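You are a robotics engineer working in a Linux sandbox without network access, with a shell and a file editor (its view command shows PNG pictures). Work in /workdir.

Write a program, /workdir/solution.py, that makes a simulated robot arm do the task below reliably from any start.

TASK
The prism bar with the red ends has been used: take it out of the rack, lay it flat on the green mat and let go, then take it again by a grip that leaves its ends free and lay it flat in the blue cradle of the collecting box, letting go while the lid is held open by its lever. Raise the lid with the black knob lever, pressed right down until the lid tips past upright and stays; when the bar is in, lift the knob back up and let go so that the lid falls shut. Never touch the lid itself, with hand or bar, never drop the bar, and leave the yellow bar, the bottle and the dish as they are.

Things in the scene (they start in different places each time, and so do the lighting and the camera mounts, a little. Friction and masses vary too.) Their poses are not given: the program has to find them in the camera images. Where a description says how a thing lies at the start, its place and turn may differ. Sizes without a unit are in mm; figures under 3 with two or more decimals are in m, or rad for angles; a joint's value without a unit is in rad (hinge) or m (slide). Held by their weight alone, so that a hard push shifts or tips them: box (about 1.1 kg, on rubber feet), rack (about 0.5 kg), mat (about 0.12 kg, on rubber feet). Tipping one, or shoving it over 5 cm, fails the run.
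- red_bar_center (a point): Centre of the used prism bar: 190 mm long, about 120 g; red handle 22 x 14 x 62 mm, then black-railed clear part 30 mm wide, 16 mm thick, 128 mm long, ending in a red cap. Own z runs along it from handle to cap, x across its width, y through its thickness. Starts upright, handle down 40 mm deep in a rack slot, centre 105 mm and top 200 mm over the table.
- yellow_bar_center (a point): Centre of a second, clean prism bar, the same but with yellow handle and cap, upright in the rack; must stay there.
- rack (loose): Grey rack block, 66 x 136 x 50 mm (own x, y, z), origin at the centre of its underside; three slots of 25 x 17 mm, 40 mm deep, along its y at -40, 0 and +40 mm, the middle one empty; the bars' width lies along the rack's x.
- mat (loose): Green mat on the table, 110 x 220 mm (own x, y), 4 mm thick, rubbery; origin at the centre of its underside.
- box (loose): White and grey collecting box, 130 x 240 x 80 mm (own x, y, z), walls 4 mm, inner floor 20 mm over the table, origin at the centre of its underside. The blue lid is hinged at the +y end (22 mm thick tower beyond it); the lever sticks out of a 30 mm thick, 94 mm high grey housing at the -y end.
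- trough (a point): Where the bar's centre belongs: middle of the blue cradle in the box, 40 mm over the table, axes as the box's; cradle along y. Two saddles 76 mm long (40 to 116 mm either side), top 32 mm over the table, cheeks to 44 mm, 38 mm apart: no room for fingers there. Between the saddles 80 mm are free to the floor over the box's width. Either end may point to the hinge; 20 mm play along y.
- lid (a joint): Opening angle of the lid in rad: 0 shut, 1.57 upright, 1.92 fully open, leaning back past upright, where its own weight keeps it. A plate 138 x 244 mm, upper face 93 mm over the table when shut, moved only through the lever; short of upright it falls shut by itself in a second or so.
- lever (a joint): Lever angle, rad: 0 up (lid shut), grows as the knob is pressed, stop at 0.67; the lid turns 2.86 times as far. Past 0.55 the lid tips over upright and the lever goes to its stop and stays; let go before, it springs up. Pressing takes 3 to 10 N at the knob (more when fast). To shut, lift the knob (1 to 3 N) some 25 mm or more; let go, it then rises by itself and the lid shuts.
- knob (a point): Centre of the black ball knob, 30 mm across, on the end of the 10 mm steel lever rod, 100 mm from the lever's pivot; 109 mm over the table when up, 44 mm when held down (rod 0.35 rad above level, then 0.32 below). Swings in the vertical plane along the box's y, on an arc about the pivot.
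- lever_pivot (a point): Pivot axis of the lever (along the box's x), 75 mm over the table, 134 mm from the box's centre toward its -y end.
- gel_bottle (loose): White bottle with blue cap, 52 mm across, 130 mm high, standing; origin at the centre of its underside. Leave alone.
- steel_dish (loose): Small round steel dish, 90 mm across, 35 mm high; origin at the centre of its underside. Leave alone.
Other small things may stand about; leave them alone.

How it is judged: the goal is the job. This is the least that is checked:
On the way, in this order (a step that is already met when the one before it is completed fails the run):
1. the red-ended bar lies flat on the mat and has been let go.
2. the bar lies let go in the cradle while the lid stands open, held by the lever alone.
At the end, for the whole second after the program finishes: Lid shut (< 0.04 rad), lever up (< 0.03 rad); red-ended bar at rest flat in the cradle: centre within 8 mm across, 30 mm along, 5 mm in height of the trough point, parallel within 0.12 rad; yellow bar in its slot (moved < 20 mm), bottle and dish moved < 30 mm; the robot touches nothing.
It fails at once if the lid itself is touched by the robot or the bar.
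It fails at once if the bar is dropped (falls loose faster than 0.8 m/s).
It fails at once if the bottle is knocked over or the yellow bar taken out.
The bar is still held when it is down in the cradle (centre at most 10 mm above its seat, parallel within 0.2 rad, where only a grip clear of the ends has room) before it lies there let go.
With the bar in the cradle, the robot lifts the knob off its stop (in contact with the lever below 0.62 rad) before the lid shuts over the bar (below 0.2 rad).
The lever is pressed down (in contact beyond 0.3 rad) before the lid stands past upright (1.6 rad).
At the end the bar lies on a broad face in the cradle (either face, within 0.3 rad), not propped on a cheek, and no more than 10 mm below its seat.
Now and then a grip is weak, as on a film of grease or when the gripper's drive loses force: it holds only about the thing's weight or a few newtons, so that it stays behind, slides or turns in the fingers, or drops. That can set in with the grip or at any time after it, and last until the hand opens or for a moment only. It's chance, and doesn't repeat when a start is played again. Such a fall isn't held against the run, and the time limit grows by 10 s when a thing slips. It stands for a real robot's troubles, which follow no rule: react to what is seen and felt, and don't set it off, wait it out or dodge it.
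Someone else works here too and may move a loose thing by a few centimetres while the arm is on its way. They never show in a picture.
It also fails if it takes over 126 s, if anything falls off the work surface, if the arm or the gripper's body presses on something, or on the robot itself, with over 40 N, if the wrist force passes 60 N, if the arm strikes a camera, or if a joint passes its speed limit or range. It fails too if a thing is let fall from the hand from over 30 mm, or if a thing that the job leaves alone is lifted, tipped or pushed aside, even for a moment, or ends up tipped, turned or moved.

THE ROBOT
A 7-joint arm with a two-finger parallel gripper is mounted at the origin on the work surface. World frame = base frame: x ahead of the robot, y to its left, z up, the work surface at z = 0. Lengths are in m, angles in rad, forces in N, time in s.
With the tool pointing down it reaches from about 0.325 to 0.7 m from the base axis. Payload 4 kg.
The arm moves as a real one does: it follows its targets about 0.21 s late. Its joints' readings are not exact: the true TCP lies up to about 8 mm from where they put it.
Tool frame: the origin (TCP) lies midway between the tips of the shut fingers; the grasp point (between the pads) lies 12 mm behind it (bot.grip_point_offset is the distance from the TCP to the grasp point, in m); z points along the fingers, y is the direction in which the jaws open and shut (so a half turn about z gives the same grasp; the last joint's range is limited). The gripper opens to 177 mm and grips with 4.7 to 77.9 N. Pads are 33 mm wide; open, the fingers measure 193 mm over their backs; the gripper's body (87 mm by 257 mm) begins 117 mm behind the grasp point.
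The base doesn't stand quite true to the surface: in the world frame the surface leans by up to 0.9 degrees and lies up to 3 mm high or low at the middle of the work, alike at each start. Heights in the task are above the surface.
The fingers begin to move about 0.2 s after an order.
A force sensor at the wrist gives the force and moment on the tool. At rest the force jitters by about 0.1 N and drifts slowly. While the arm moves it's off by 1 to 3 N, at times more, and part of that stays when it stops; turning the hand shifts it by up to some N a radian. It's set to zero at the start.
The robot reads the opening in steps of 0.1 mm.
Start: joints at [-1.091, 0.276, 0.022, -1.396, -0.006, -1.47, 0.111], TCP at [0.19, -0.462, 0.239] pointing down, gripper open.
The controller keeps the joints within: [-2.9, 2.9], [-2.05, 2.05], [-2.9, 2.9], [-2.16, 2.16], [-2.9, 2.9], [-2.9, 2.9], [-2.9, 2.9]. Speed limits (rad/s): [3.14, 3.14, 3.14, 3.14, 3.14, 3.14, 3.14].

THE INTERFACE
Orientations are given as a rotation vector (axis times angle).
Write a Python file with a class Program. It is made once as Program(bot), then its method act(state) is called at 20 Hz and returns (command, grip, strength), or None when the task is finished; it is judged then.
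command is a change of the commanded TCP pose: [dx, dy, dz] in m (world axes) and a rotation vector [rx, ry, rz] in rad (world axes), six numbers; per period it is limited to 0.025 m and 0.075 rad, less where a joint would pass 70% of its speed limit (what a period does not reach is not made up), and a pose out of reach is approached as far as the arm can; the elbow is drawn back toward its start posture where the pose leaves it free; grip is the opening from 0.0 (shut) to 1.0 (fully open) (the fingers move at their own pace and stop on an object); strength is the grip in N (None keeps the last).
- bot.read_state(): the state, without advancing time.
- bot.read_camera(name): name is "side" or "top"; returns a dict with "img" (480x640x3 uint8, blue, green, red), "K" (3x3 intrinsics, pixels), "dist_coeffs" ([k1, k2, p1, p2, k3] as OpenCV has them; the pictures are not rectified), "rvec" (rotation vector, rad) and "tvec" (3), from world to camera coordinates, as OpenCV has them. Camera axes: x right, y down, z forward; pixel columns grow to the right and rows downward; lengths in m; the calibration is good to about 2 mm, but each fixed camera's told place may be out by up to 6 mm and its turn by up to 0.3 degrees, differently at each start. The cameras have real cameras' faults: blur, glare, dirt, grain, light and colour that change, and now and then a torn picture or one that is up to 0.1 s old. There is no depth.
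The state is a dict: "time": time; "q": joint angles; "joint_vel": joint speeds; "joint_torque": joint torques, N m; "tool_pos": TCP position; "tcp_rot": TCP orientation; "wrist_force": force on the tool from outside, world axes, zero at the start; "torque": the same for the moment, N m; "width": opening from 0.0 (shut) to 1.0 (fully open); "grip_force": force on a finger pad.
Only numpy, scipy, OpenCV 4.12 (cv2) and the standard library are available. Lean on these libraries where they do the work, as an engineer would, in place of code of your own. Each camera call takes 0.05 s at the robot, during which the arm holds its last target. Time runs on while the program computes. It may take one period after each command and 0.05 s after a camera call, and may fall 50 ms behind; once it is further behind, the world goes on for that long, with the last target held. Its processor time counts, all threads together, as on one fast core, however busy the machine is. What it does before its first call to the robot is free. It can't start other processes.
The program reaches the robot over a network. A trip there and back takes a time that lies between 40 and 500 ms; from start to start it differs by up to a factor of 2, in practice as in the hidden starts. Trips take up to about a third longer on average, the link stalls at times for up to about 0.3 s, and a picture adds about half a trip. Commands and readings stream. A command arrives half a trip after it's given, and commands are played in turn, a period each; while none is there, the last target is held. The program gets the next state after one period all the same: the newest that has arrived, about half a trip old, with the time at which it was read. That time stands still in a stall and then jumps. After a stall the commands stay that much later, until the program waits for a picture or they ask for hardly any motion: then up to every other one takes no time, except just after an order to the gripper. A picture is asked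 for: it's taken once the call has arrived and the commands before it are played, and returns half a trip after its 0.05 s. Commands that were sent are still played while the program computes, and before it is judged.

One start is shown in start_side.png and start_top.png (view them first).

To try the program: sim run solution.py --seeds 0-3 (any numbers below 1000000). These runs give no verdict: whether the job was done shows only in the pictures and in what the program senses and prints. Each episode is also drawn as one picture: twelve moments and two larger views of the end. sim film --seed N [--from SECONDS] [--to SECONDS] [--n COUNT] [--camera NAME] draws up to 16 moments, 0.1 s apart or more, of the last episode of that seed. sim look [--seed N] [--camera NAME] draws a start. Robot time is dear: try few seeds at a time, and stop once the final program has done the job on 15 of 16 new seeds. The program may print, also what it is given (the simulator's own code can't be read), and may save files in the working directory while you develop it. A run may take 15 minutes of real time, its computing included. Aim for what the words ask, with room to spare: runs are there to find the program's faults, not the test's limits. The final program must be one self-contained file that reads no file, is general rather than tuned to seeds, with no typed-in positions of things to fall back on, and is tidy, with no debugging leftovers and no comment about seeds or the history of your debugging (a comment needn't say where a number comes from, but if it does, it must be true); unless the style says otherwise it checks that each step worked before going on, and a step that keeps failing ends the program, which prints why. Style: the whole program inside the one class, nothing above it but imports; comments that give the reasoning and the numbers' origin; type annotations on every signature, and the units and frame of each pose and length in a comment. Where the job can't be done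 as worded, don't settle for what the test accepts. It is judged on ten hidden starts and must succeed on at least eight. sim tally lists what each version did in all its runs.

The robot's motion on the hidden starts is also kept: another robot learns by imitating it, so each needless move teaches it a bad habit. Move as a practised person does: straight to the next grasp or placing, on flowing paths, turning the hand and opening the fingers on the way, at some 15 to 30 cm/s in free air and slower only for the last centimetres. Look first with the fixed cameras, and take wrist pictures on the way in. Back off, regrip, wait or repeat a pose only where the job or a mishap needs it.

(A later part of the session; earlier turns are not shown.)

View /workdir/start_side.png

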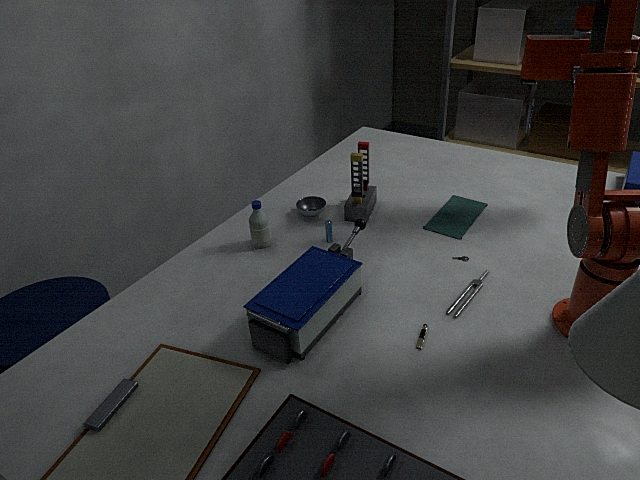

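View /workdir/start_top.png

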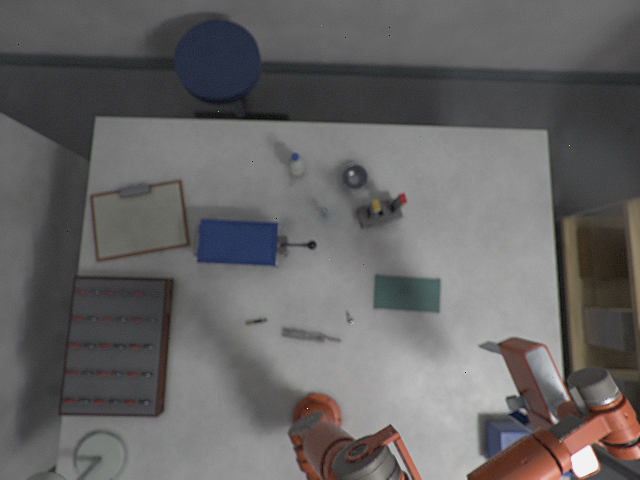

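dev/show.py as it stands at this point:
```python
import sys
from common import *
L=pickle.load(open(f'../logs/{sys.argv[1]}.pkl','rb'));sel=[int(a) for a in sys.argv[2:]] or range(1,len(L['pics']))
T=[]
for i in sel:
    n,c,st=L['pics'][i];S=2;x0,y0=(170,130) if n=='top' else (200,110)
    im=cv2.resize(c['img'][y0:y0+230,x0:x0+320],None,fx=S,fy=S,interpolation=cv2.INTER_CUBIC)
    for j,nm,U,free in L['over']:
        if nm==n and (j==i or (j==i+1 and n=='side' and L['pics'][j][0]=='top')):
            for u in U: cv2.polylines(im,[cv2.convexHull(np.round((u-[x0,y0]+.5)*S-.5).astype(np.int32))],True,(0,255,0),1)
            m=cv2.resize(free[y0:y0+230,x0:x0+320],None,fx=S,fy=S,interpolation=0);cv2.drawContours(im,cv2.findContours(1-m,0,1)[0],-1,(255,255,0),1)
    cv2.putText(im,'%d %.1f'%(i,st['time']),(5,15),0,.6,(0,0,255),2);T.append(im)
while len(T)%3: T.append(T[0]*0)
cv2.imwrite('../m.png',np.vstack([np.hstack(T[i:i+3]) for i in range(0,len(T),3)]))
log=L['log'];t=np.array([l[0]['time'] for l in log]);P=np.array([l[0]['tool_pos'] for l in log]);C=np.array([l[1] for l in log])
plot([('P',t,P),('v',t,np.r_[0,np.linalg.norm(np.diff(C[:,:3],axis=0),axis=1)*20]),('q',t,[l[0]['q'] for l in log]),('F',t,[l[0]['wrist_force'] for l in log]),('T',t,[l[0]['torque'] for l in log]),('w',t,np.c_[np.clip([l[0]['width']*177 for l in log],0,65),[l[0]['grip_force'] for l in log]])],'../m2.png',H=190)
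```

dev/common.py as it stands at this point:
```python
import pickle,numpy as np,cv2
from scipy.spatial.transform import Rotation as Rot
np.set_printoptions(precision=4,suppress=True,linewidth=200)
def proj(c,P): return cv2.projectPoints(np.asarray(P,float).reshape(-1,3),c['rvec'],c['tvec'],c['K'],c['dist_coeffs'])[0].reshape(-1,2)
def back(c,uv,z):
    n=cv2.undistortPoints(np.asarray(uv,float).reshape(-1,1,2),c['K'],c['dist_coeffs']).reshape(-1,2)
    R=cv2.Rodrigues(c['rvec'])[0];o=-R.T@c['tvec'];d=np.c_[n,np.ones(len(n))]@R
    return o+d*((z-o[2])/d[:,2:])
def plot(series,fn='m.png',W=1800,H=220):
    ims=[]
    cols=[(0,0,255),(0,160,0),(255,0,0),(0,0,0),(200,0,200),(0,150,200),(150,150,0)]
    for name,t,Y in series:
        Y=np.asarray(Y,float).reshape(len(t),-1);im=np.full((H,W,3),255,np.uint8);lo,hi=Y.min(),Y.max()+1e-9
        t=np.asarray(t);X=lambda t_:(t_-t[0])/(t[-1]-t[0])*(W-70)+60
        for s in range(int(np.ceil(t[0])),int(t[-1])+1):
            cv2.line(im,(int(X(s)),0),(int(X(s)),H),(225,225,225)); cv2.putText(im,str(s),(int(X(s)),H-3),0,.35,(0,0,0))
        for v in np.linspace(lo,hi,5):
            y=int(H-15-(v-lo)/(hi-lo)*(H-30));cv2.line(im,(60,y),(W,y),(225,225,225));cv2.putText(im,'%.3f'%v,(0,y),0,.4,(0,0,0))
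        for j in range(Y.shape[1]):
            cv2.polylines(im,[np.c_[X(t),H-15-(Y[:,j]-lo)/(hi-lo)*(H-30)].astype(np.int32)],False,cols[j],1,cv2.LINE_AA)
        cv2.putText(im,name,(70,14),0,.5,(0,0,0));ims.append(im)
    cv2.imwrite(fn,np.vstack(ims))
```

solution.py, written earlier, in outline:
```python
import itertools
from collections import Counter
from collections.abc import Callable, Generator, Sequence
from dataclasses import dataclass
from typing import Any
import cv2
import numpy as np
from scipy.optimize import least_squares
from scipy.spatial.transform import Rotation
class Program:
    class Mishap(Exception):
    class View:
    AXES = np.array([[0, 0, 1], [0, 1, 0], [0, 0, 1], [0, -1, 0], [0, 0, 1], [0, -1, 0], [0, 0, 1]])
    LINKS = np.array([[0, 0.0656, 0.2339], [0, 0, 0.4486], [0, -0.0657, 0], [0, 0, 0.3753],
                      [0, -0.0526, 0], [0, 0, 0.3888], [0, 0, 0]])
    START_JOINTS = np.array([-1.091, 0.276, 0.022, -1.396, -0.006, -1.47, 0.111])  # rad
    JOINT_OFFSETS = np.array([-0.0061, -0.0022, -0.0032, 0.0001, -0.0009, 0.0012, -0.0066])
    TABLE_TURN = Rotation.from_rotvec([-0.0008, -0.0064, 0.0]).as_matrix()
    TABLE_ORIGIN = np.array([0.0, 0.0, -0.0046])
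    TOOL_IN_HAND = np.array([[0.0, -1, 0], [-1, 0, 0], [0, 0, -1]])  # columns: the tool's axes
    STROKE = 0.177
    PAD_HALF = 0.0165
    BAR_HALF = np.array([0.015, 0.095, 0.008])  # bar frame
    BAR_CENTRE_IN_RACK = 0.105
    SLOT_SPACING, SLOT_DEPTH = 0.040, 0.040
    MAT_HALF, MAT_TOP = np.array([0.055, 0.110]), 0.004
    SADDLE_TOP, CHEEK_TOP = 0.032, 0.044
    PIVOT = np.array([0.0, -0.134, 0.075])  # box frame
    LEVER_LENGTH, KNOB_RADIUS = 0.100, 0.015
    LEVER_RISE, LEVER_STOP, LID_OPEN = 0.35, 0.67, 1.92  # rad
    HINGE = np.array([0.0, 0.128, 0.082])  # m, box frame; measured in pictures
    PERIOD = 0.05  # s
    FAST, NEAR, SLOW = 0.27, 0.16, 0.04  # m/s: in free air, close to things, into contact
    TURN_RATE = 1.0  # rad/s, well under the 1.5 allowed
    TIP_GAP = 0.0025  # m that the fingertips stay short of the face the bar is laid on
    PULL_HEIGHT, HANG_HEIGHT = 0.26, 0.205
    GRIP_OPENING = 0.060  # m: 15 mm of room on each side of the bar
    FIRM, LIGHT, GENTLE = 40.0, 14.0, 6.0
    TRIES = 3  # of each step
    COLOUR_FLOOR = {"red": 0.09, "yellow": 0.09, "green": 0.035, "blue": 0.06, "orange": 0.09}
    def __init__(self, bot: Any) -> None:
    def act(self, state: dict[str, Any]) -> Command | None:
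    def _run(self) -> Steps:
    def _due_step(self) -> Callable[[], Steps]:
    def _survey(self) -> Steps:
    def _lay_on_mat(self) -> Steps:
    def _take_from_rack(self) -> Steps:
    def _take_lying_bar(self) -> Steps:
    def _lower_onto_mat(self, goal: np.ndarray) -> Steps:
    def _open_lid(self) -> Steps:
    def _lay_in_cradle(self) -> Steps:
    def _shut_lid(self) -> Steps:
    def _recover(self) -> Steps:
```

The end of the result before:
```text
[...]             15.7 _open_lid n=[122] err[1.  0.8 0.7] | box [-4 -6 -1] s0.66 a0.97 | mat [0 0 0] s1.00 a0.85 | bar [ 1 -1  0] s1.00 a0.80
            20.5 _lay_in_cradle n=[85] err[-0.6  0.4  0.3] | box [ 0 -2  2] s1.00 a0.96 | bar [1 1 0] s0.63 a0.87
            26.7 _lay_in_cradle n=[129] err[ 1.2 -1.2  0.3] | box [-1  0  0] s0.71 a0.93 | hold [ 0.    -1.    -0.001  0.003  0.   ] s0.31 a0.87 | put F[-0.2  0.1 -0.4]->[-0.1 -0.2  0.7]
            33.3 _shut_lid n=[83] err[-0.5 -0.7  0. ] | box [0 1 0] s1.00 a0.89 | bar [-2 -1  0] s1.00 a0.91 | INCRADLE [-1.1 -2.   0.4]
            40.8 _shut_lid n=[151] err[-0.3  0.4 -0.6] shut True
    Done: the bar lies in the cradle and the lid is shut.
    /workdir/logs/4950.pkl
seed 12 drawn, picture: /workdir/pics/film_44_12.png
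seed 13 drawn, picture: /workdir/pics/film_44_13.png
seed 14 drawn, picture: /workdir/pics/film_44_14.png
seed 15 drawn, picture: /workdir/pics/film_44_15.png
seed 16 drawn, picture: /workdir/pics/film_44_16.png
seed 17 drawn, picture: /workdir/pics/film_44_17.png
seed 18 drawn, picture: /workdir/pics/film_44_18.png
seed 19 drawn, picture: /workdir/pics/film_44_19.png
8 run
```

```bash
cd /workdir; sim film --seed 12 --from 15.5 --to 31.5 --n 16; sim film --seed 14 --from 29 --to 33.1 --n 8; cd dev; python3 show.py 20304 3 4 5 6 7 8
```

```text
picture: /workdir/pics/part_0_12.png
picture: /workdir/pics/part_1_14.png
```

View /workdir/pics/part_0_12.png

View /workdir/pics/part_1_14.png

View /workdir/m.png

View /workdir/m2.png

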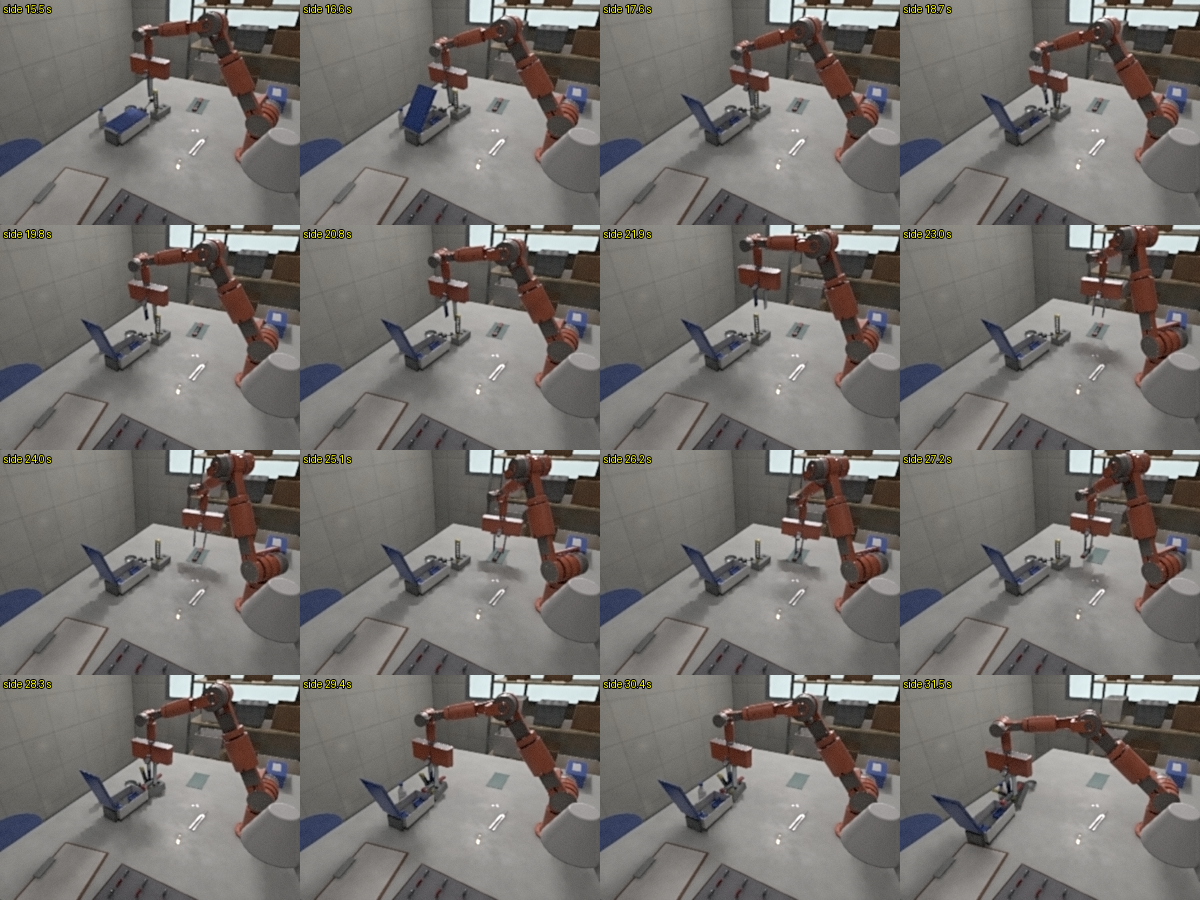

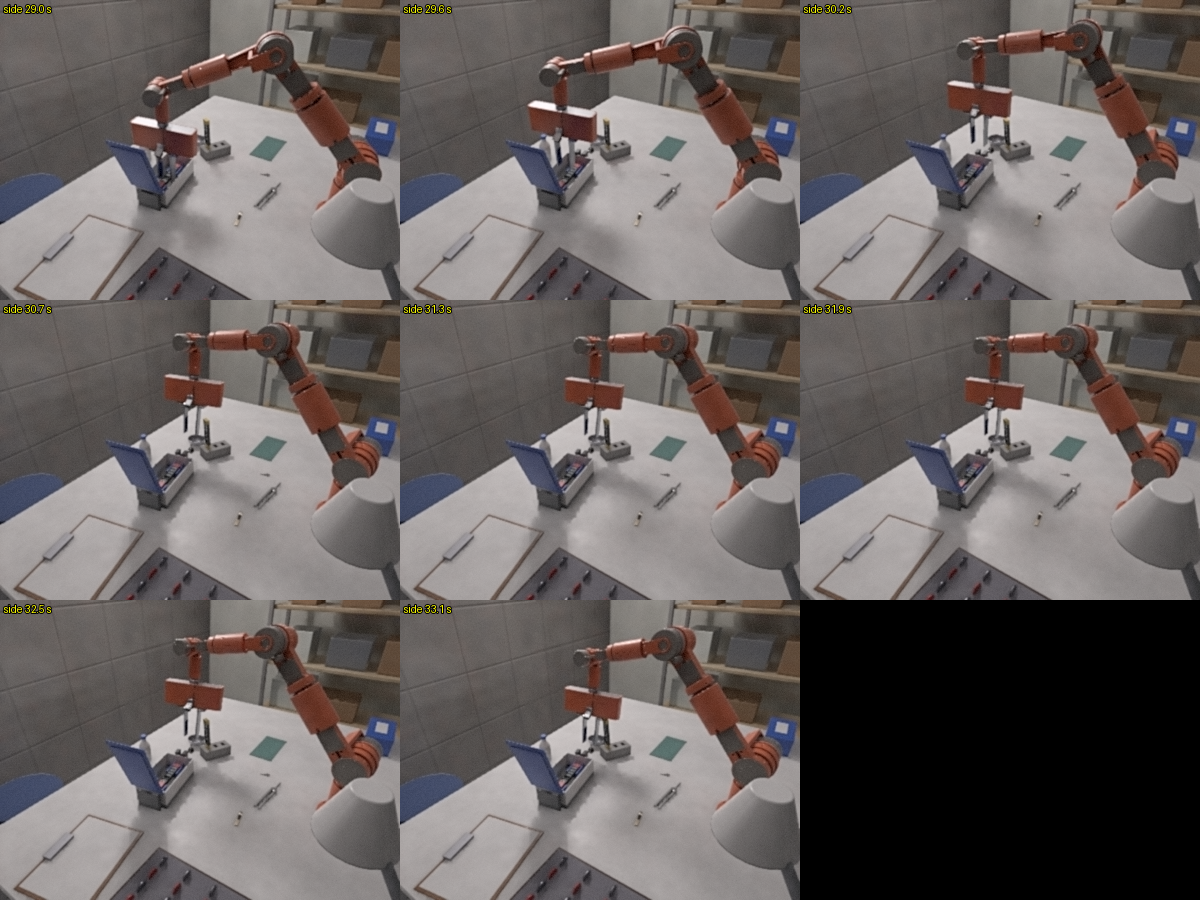

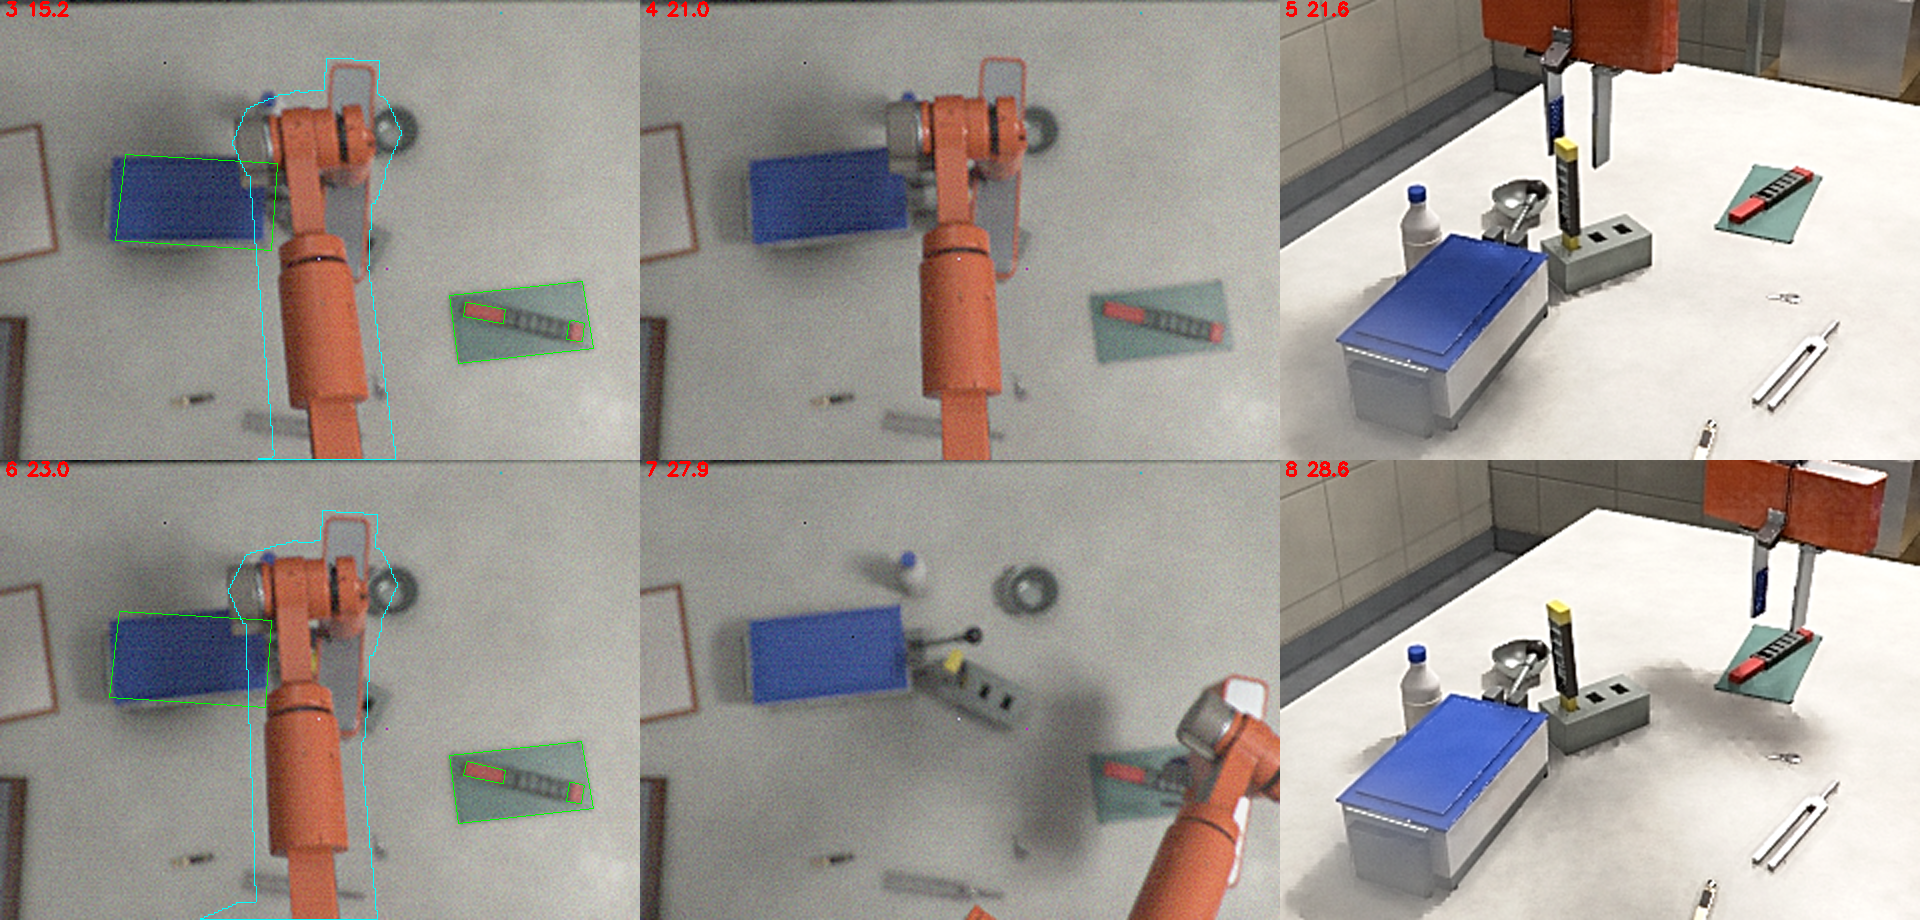

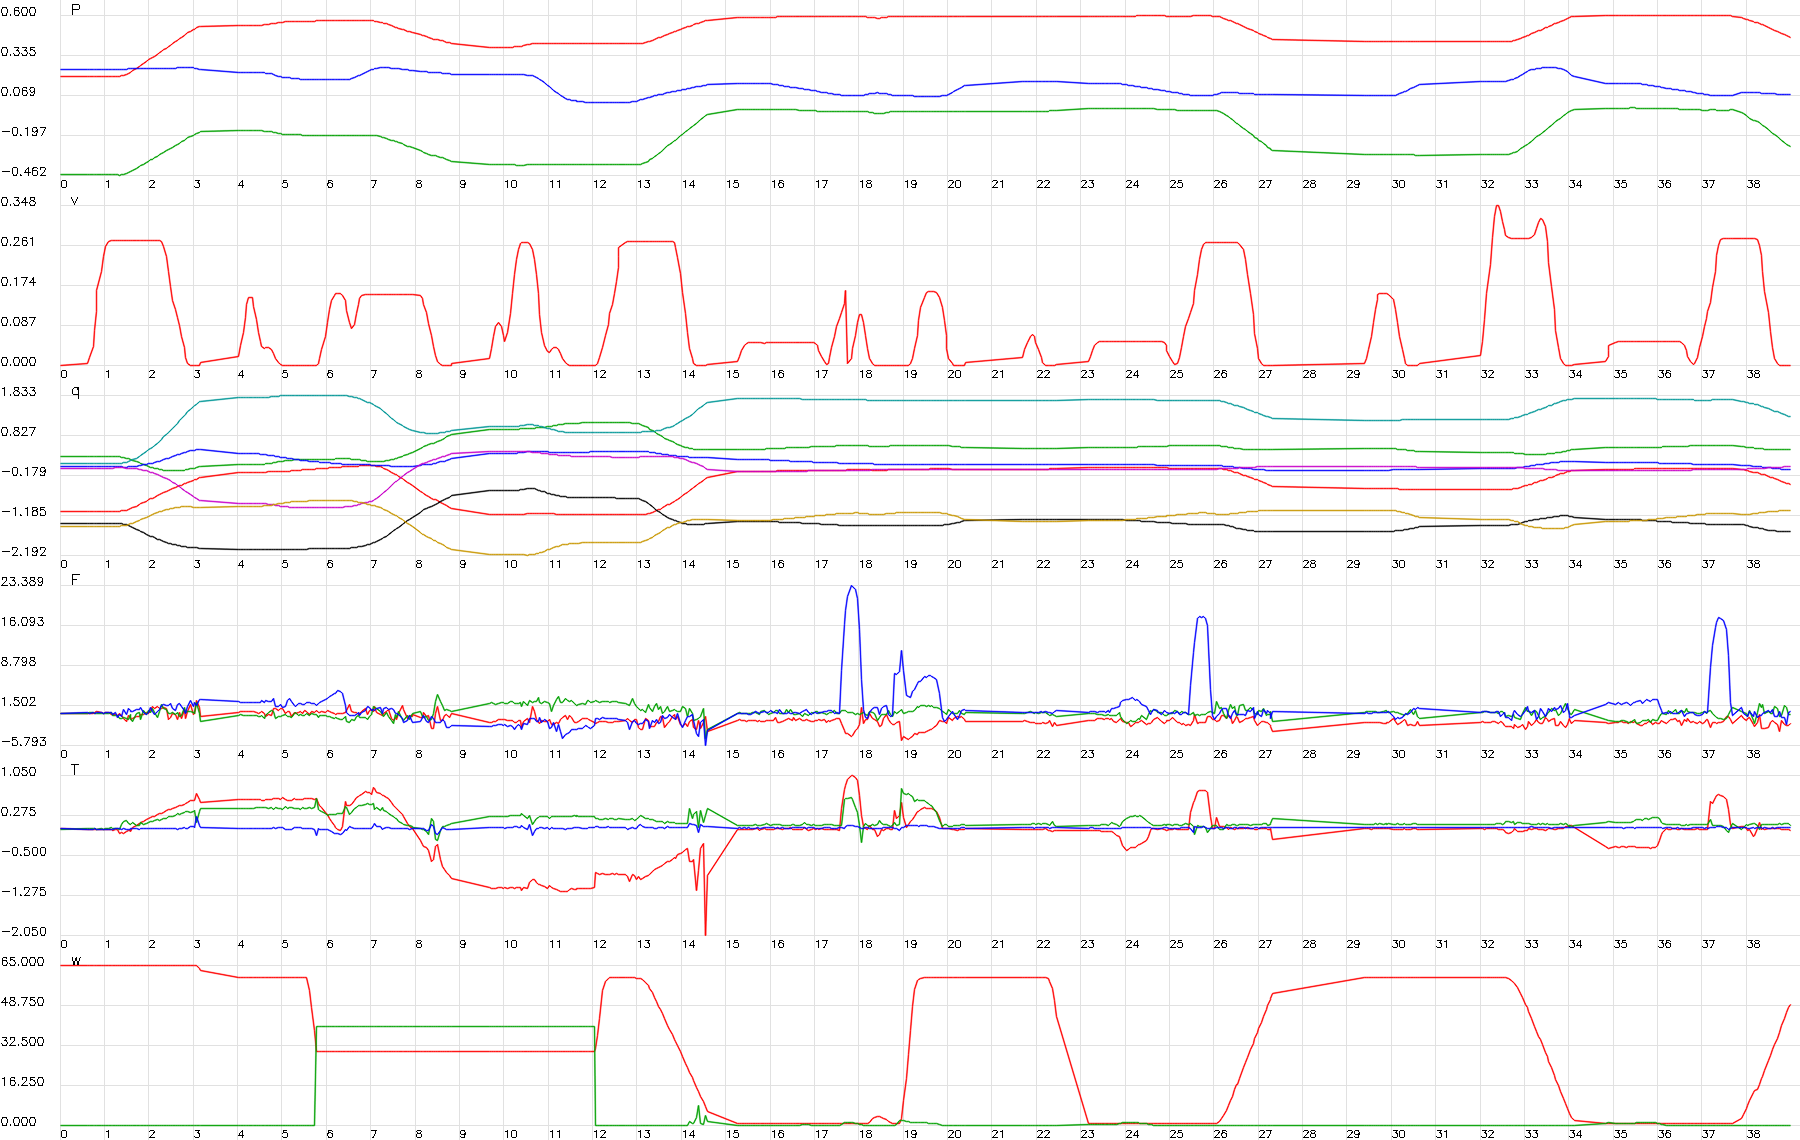

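```bash
cd /workdir/dev; export OPENBLAS_NUM_THREADS=1; python3 - <<'E'
import sys; sys.path.insert(0,'/workdir')
from common import *
from solution import Program
class Bot:
    def __init__(s,d): s.d=d
    def read_state(s): return s.d['state']
    def read_camera(s,n): return s.d[n][0]
class P(Program):
    def _roomiest(s,o):
        print('  ',[(round(x[0,4],2),round(s._clearance(x,s._obstacles(without='lever')).min()*1000)) for x in o],end=' ');r=super()._roomiest(o);print('->',r[0,4].round(2),end='');return r
for k in range(24):
    d=pickle.load(open(f'../data/s{k}.pkl','rb'));p=P(Bot(d));list(p._survey());p.in_rack=False;p.pose[3]=0
    print(k,end='');p._plan_press();p.lid_open=True;p._plan_lift();print()
E
```

```text
0   [(np.float64(0.0), 66), (np.float64(-0.15), 69), (np.float64(0.15), 60), (np.float64(-0.3), 71)] -> 0.0   [(np.float64(-0.15), 63), (np.float64(-0.3), 65), (np.float64(0.0), 58)] -> -0.15
1   [(np.float64(0.0), 60), (np.float64(-0.15), 62), (np.float64(0.15), 58), (np.float64(-0.3), 63)] -> 0.0   [(np.float64(-0.15), 36), (np.float64(-0.3), 38), (np.float64(0.0), 33)] -> -0.15
2   [(np.float64(0.0), 66), (np.float64(-0.15), 69), (np.float64(0.15), 60), (np.float64(-0.3), 71)] -> 0.0   [(np.float64(-0.15), 63), (np.float64(-0.3), 65), (np.float64(0.0), 58)] -> -0.15
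3   [(np.float64(0.0), 66), (np.float64(-0.15), 69), (np.float64(0.15), 60), (np.float64(-0.3), 71)] -> 0.0   [(np.float64(-0.15), 63), (np.float64(-0.3), 65), (np.float64(0.0), 58)] -> -0.15
4   [(np.float64(0.0), 66), (np.float64(-0.15), 69), (np.float64(0.15), 60), (np.float64(-0.3), 56)] -> 0.0   [(np.float64(-0.15), 63), (np.float64(-0.3), 60), (np.float64(0.0), 58)] -> -0.15
5   [(np.float64(0.0), 66), (np.float64(-0.15), 69), (np.float64(0.15), 60), (np.float64(-0.3), 71)] -> 0.0   [(np.float64(-0.15), 63), (np.float64(-0.3), 65), (np.float64(0.0), 58)] -> -0.15
6   [(np.float64(0.0), 66), (np.float64(-0.15), 69), (np.float64(0.15), 60), (np.float64(-0.3), 71)] -> 0.0   [(np.float64(-0.15), 63), (np.float64(-0.3), 65), (np.float64(0.0), 58)] -> -0.15
7   [(np.float64(0.0), 66), (np.float64(-0.15), 69), (np.float64(0.15), 60), (np.float64(-0.3), 46)] -> 0.0   [(np.float64(-0.15), 63), (np.float64(-0.3), 51), (np.float64(0.0), 58)] -> -0.15
8   [(np.float64(0.0), 66), (np.float64(-0.15), 69), (np.float64(0.15), 60), (np.float64(-0.3), 71)] -> 0.0   [(np.float64(-0.15), 63), (np.float64(-0.3), 65), (np.float64(0.0), 58)] -> -0.15
9   [(np.float64(0.0), 66), (np.float64(-0.15), 69), (np.float64(0.15), 60), (np.float64(-0.3), 71)] -> 0.0   [(np.float64(-0.15), 63), (np.float64(-0.3), 65), (np.float64(0.0), 58)] -> -0.15
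10   [(np.float64(0.0), 66), (np.float64(-0.15), 69), (np.float64(0.15), 60), (np.float64(-0.3), 71)] -> 0.0   [(np.float64(-0.15), 63), (np.float64(-0.3), 65), (np.float64(0.0), 58)] -> -0.15
11   [(np.float64(0.0), 66), (np.float64(-0.15), 69), (np.float64(0.15), 60), (np.float64(-0.3), 71)] -> 0.0   [(np.float64(-0.15), 63), (np.float64(-0.3), 65), (np.float64(0.0), 58)] -> -0.15
12   [(np.float64(0.0), 15), (np.float64(-0.15), -7), (np.float64(0.15), 37), (np.float64(-0.3), -10)] -> 0.15   [(np.float64(-0.15), -2), (np.float64(-0.3), -10), (np.float64(0.0), 21)] -> 0.0
13   [(np.float64(0.0), 66), (np.float64(-0.15), 69), (np.float64(0.15), 60), (np.float64(-0.3), 71)] -> 0.0   [(np.float64(-0.15), 63), (np.float64(-0.3), 65), (np.float64(0.0), 58)] -> -0.15
14   [(np.float64(0.0), 43), (np.float64(-0.15), 22), (np.float64(0.15), 60), (np.float64(-0.3), 2)] -> 0.0   [(np.float64(-0.15), 27), (np.float64(-0.3), 5), (np.float64(0.0), 49)] -> -0.15
15   [(np.float64(0.0), 66), (np.float64(-0.15), 69), (np.float64(0.15), 60), (np.float64(-0.3), 71)] -> 0.0   [(np.float64(-0.15), 63), (np.float64(-0.3), 65), (np.float64(0.0), 58)] -> -0.15
16   [(np.float64(0.0), 63), (np.float64(-0.15), 41), (np.float64(0.15), 60), (np.float64(-0.3), 16)] -> 0.0   [(np.float64(-0.15), 46), (np.float64(-0.3), 21), (np.float64(0.0), 54)] -> -0.15
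17   [(np.float64(0.0), 60), (np.float64(-0.15), 39), (np.float64(0.15), 60), (np.float64(-0.3), 14)] -> 0.0   [(np.float64(-0.15), 44), (np.float64(-0.3), 19), (np.float64(0.0), 55)] -> -0.15
18   [(np.float64(0.0), 15), (np.float64(-0.15), 15), (np.float64(0.15), 20), (np.float64(-0.3), 15)] -> 0.15   [(np.float64(-0.15), 15), (np.float64(-0.3), 15), (np.float64(0.0), 15)] -> -0.15
19   [(np.float64(0.0), 66), (np.float64(-0.15), 69), (np.float64(0.15), 60), (np.float64(-0.3), 71)] -> 0.0   [(np.float64(-0.15), 63), (np.float64(-0.3), 65), (np.float64(0.0), 58)] -> -0.15
20   [(np.float64(0.0), 66), (np.float64(-0.15), 69), (np.float64(0.15), 60), (np.float64(-0.3), 71)] -> 0.0   [(np.float64(-0.15), 63), (np.float64(-0.3), 65), (np.float64(0.0), 58)] -> -0.15
21   [(np.float64(0.0), 66), (np.float64(-0.15), 69), (np.float64(0.15), 60), (np.float64(-0.3), 71)] -> 0.0   [(np.float64(-0.15), 63), (np.float64(-0.3), 65), (np.float64(0.0), 58)] -> -0.15
22   [(np.float64(0.0), 66), (np.float64(-0.15), 69), (np.float64(0.15), 60), (np.float64(-0.3), 71)] -> 0.0   [(np.float64(-0.15), 63), (np.float64(-0.3), 65), (np.float64(0.0), 58)] -> -0.15
23   [(np.float64(0.0), 56), (np.float64(-0.15), 34), (np.float64(0.15), 60), (np.float64(-0.3), 10)] -> 0.0   [(np.float64(-0.15), 39), (np.float64(-0.3), 14), (np.float64(0.0), 52)] -> -0.15
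```

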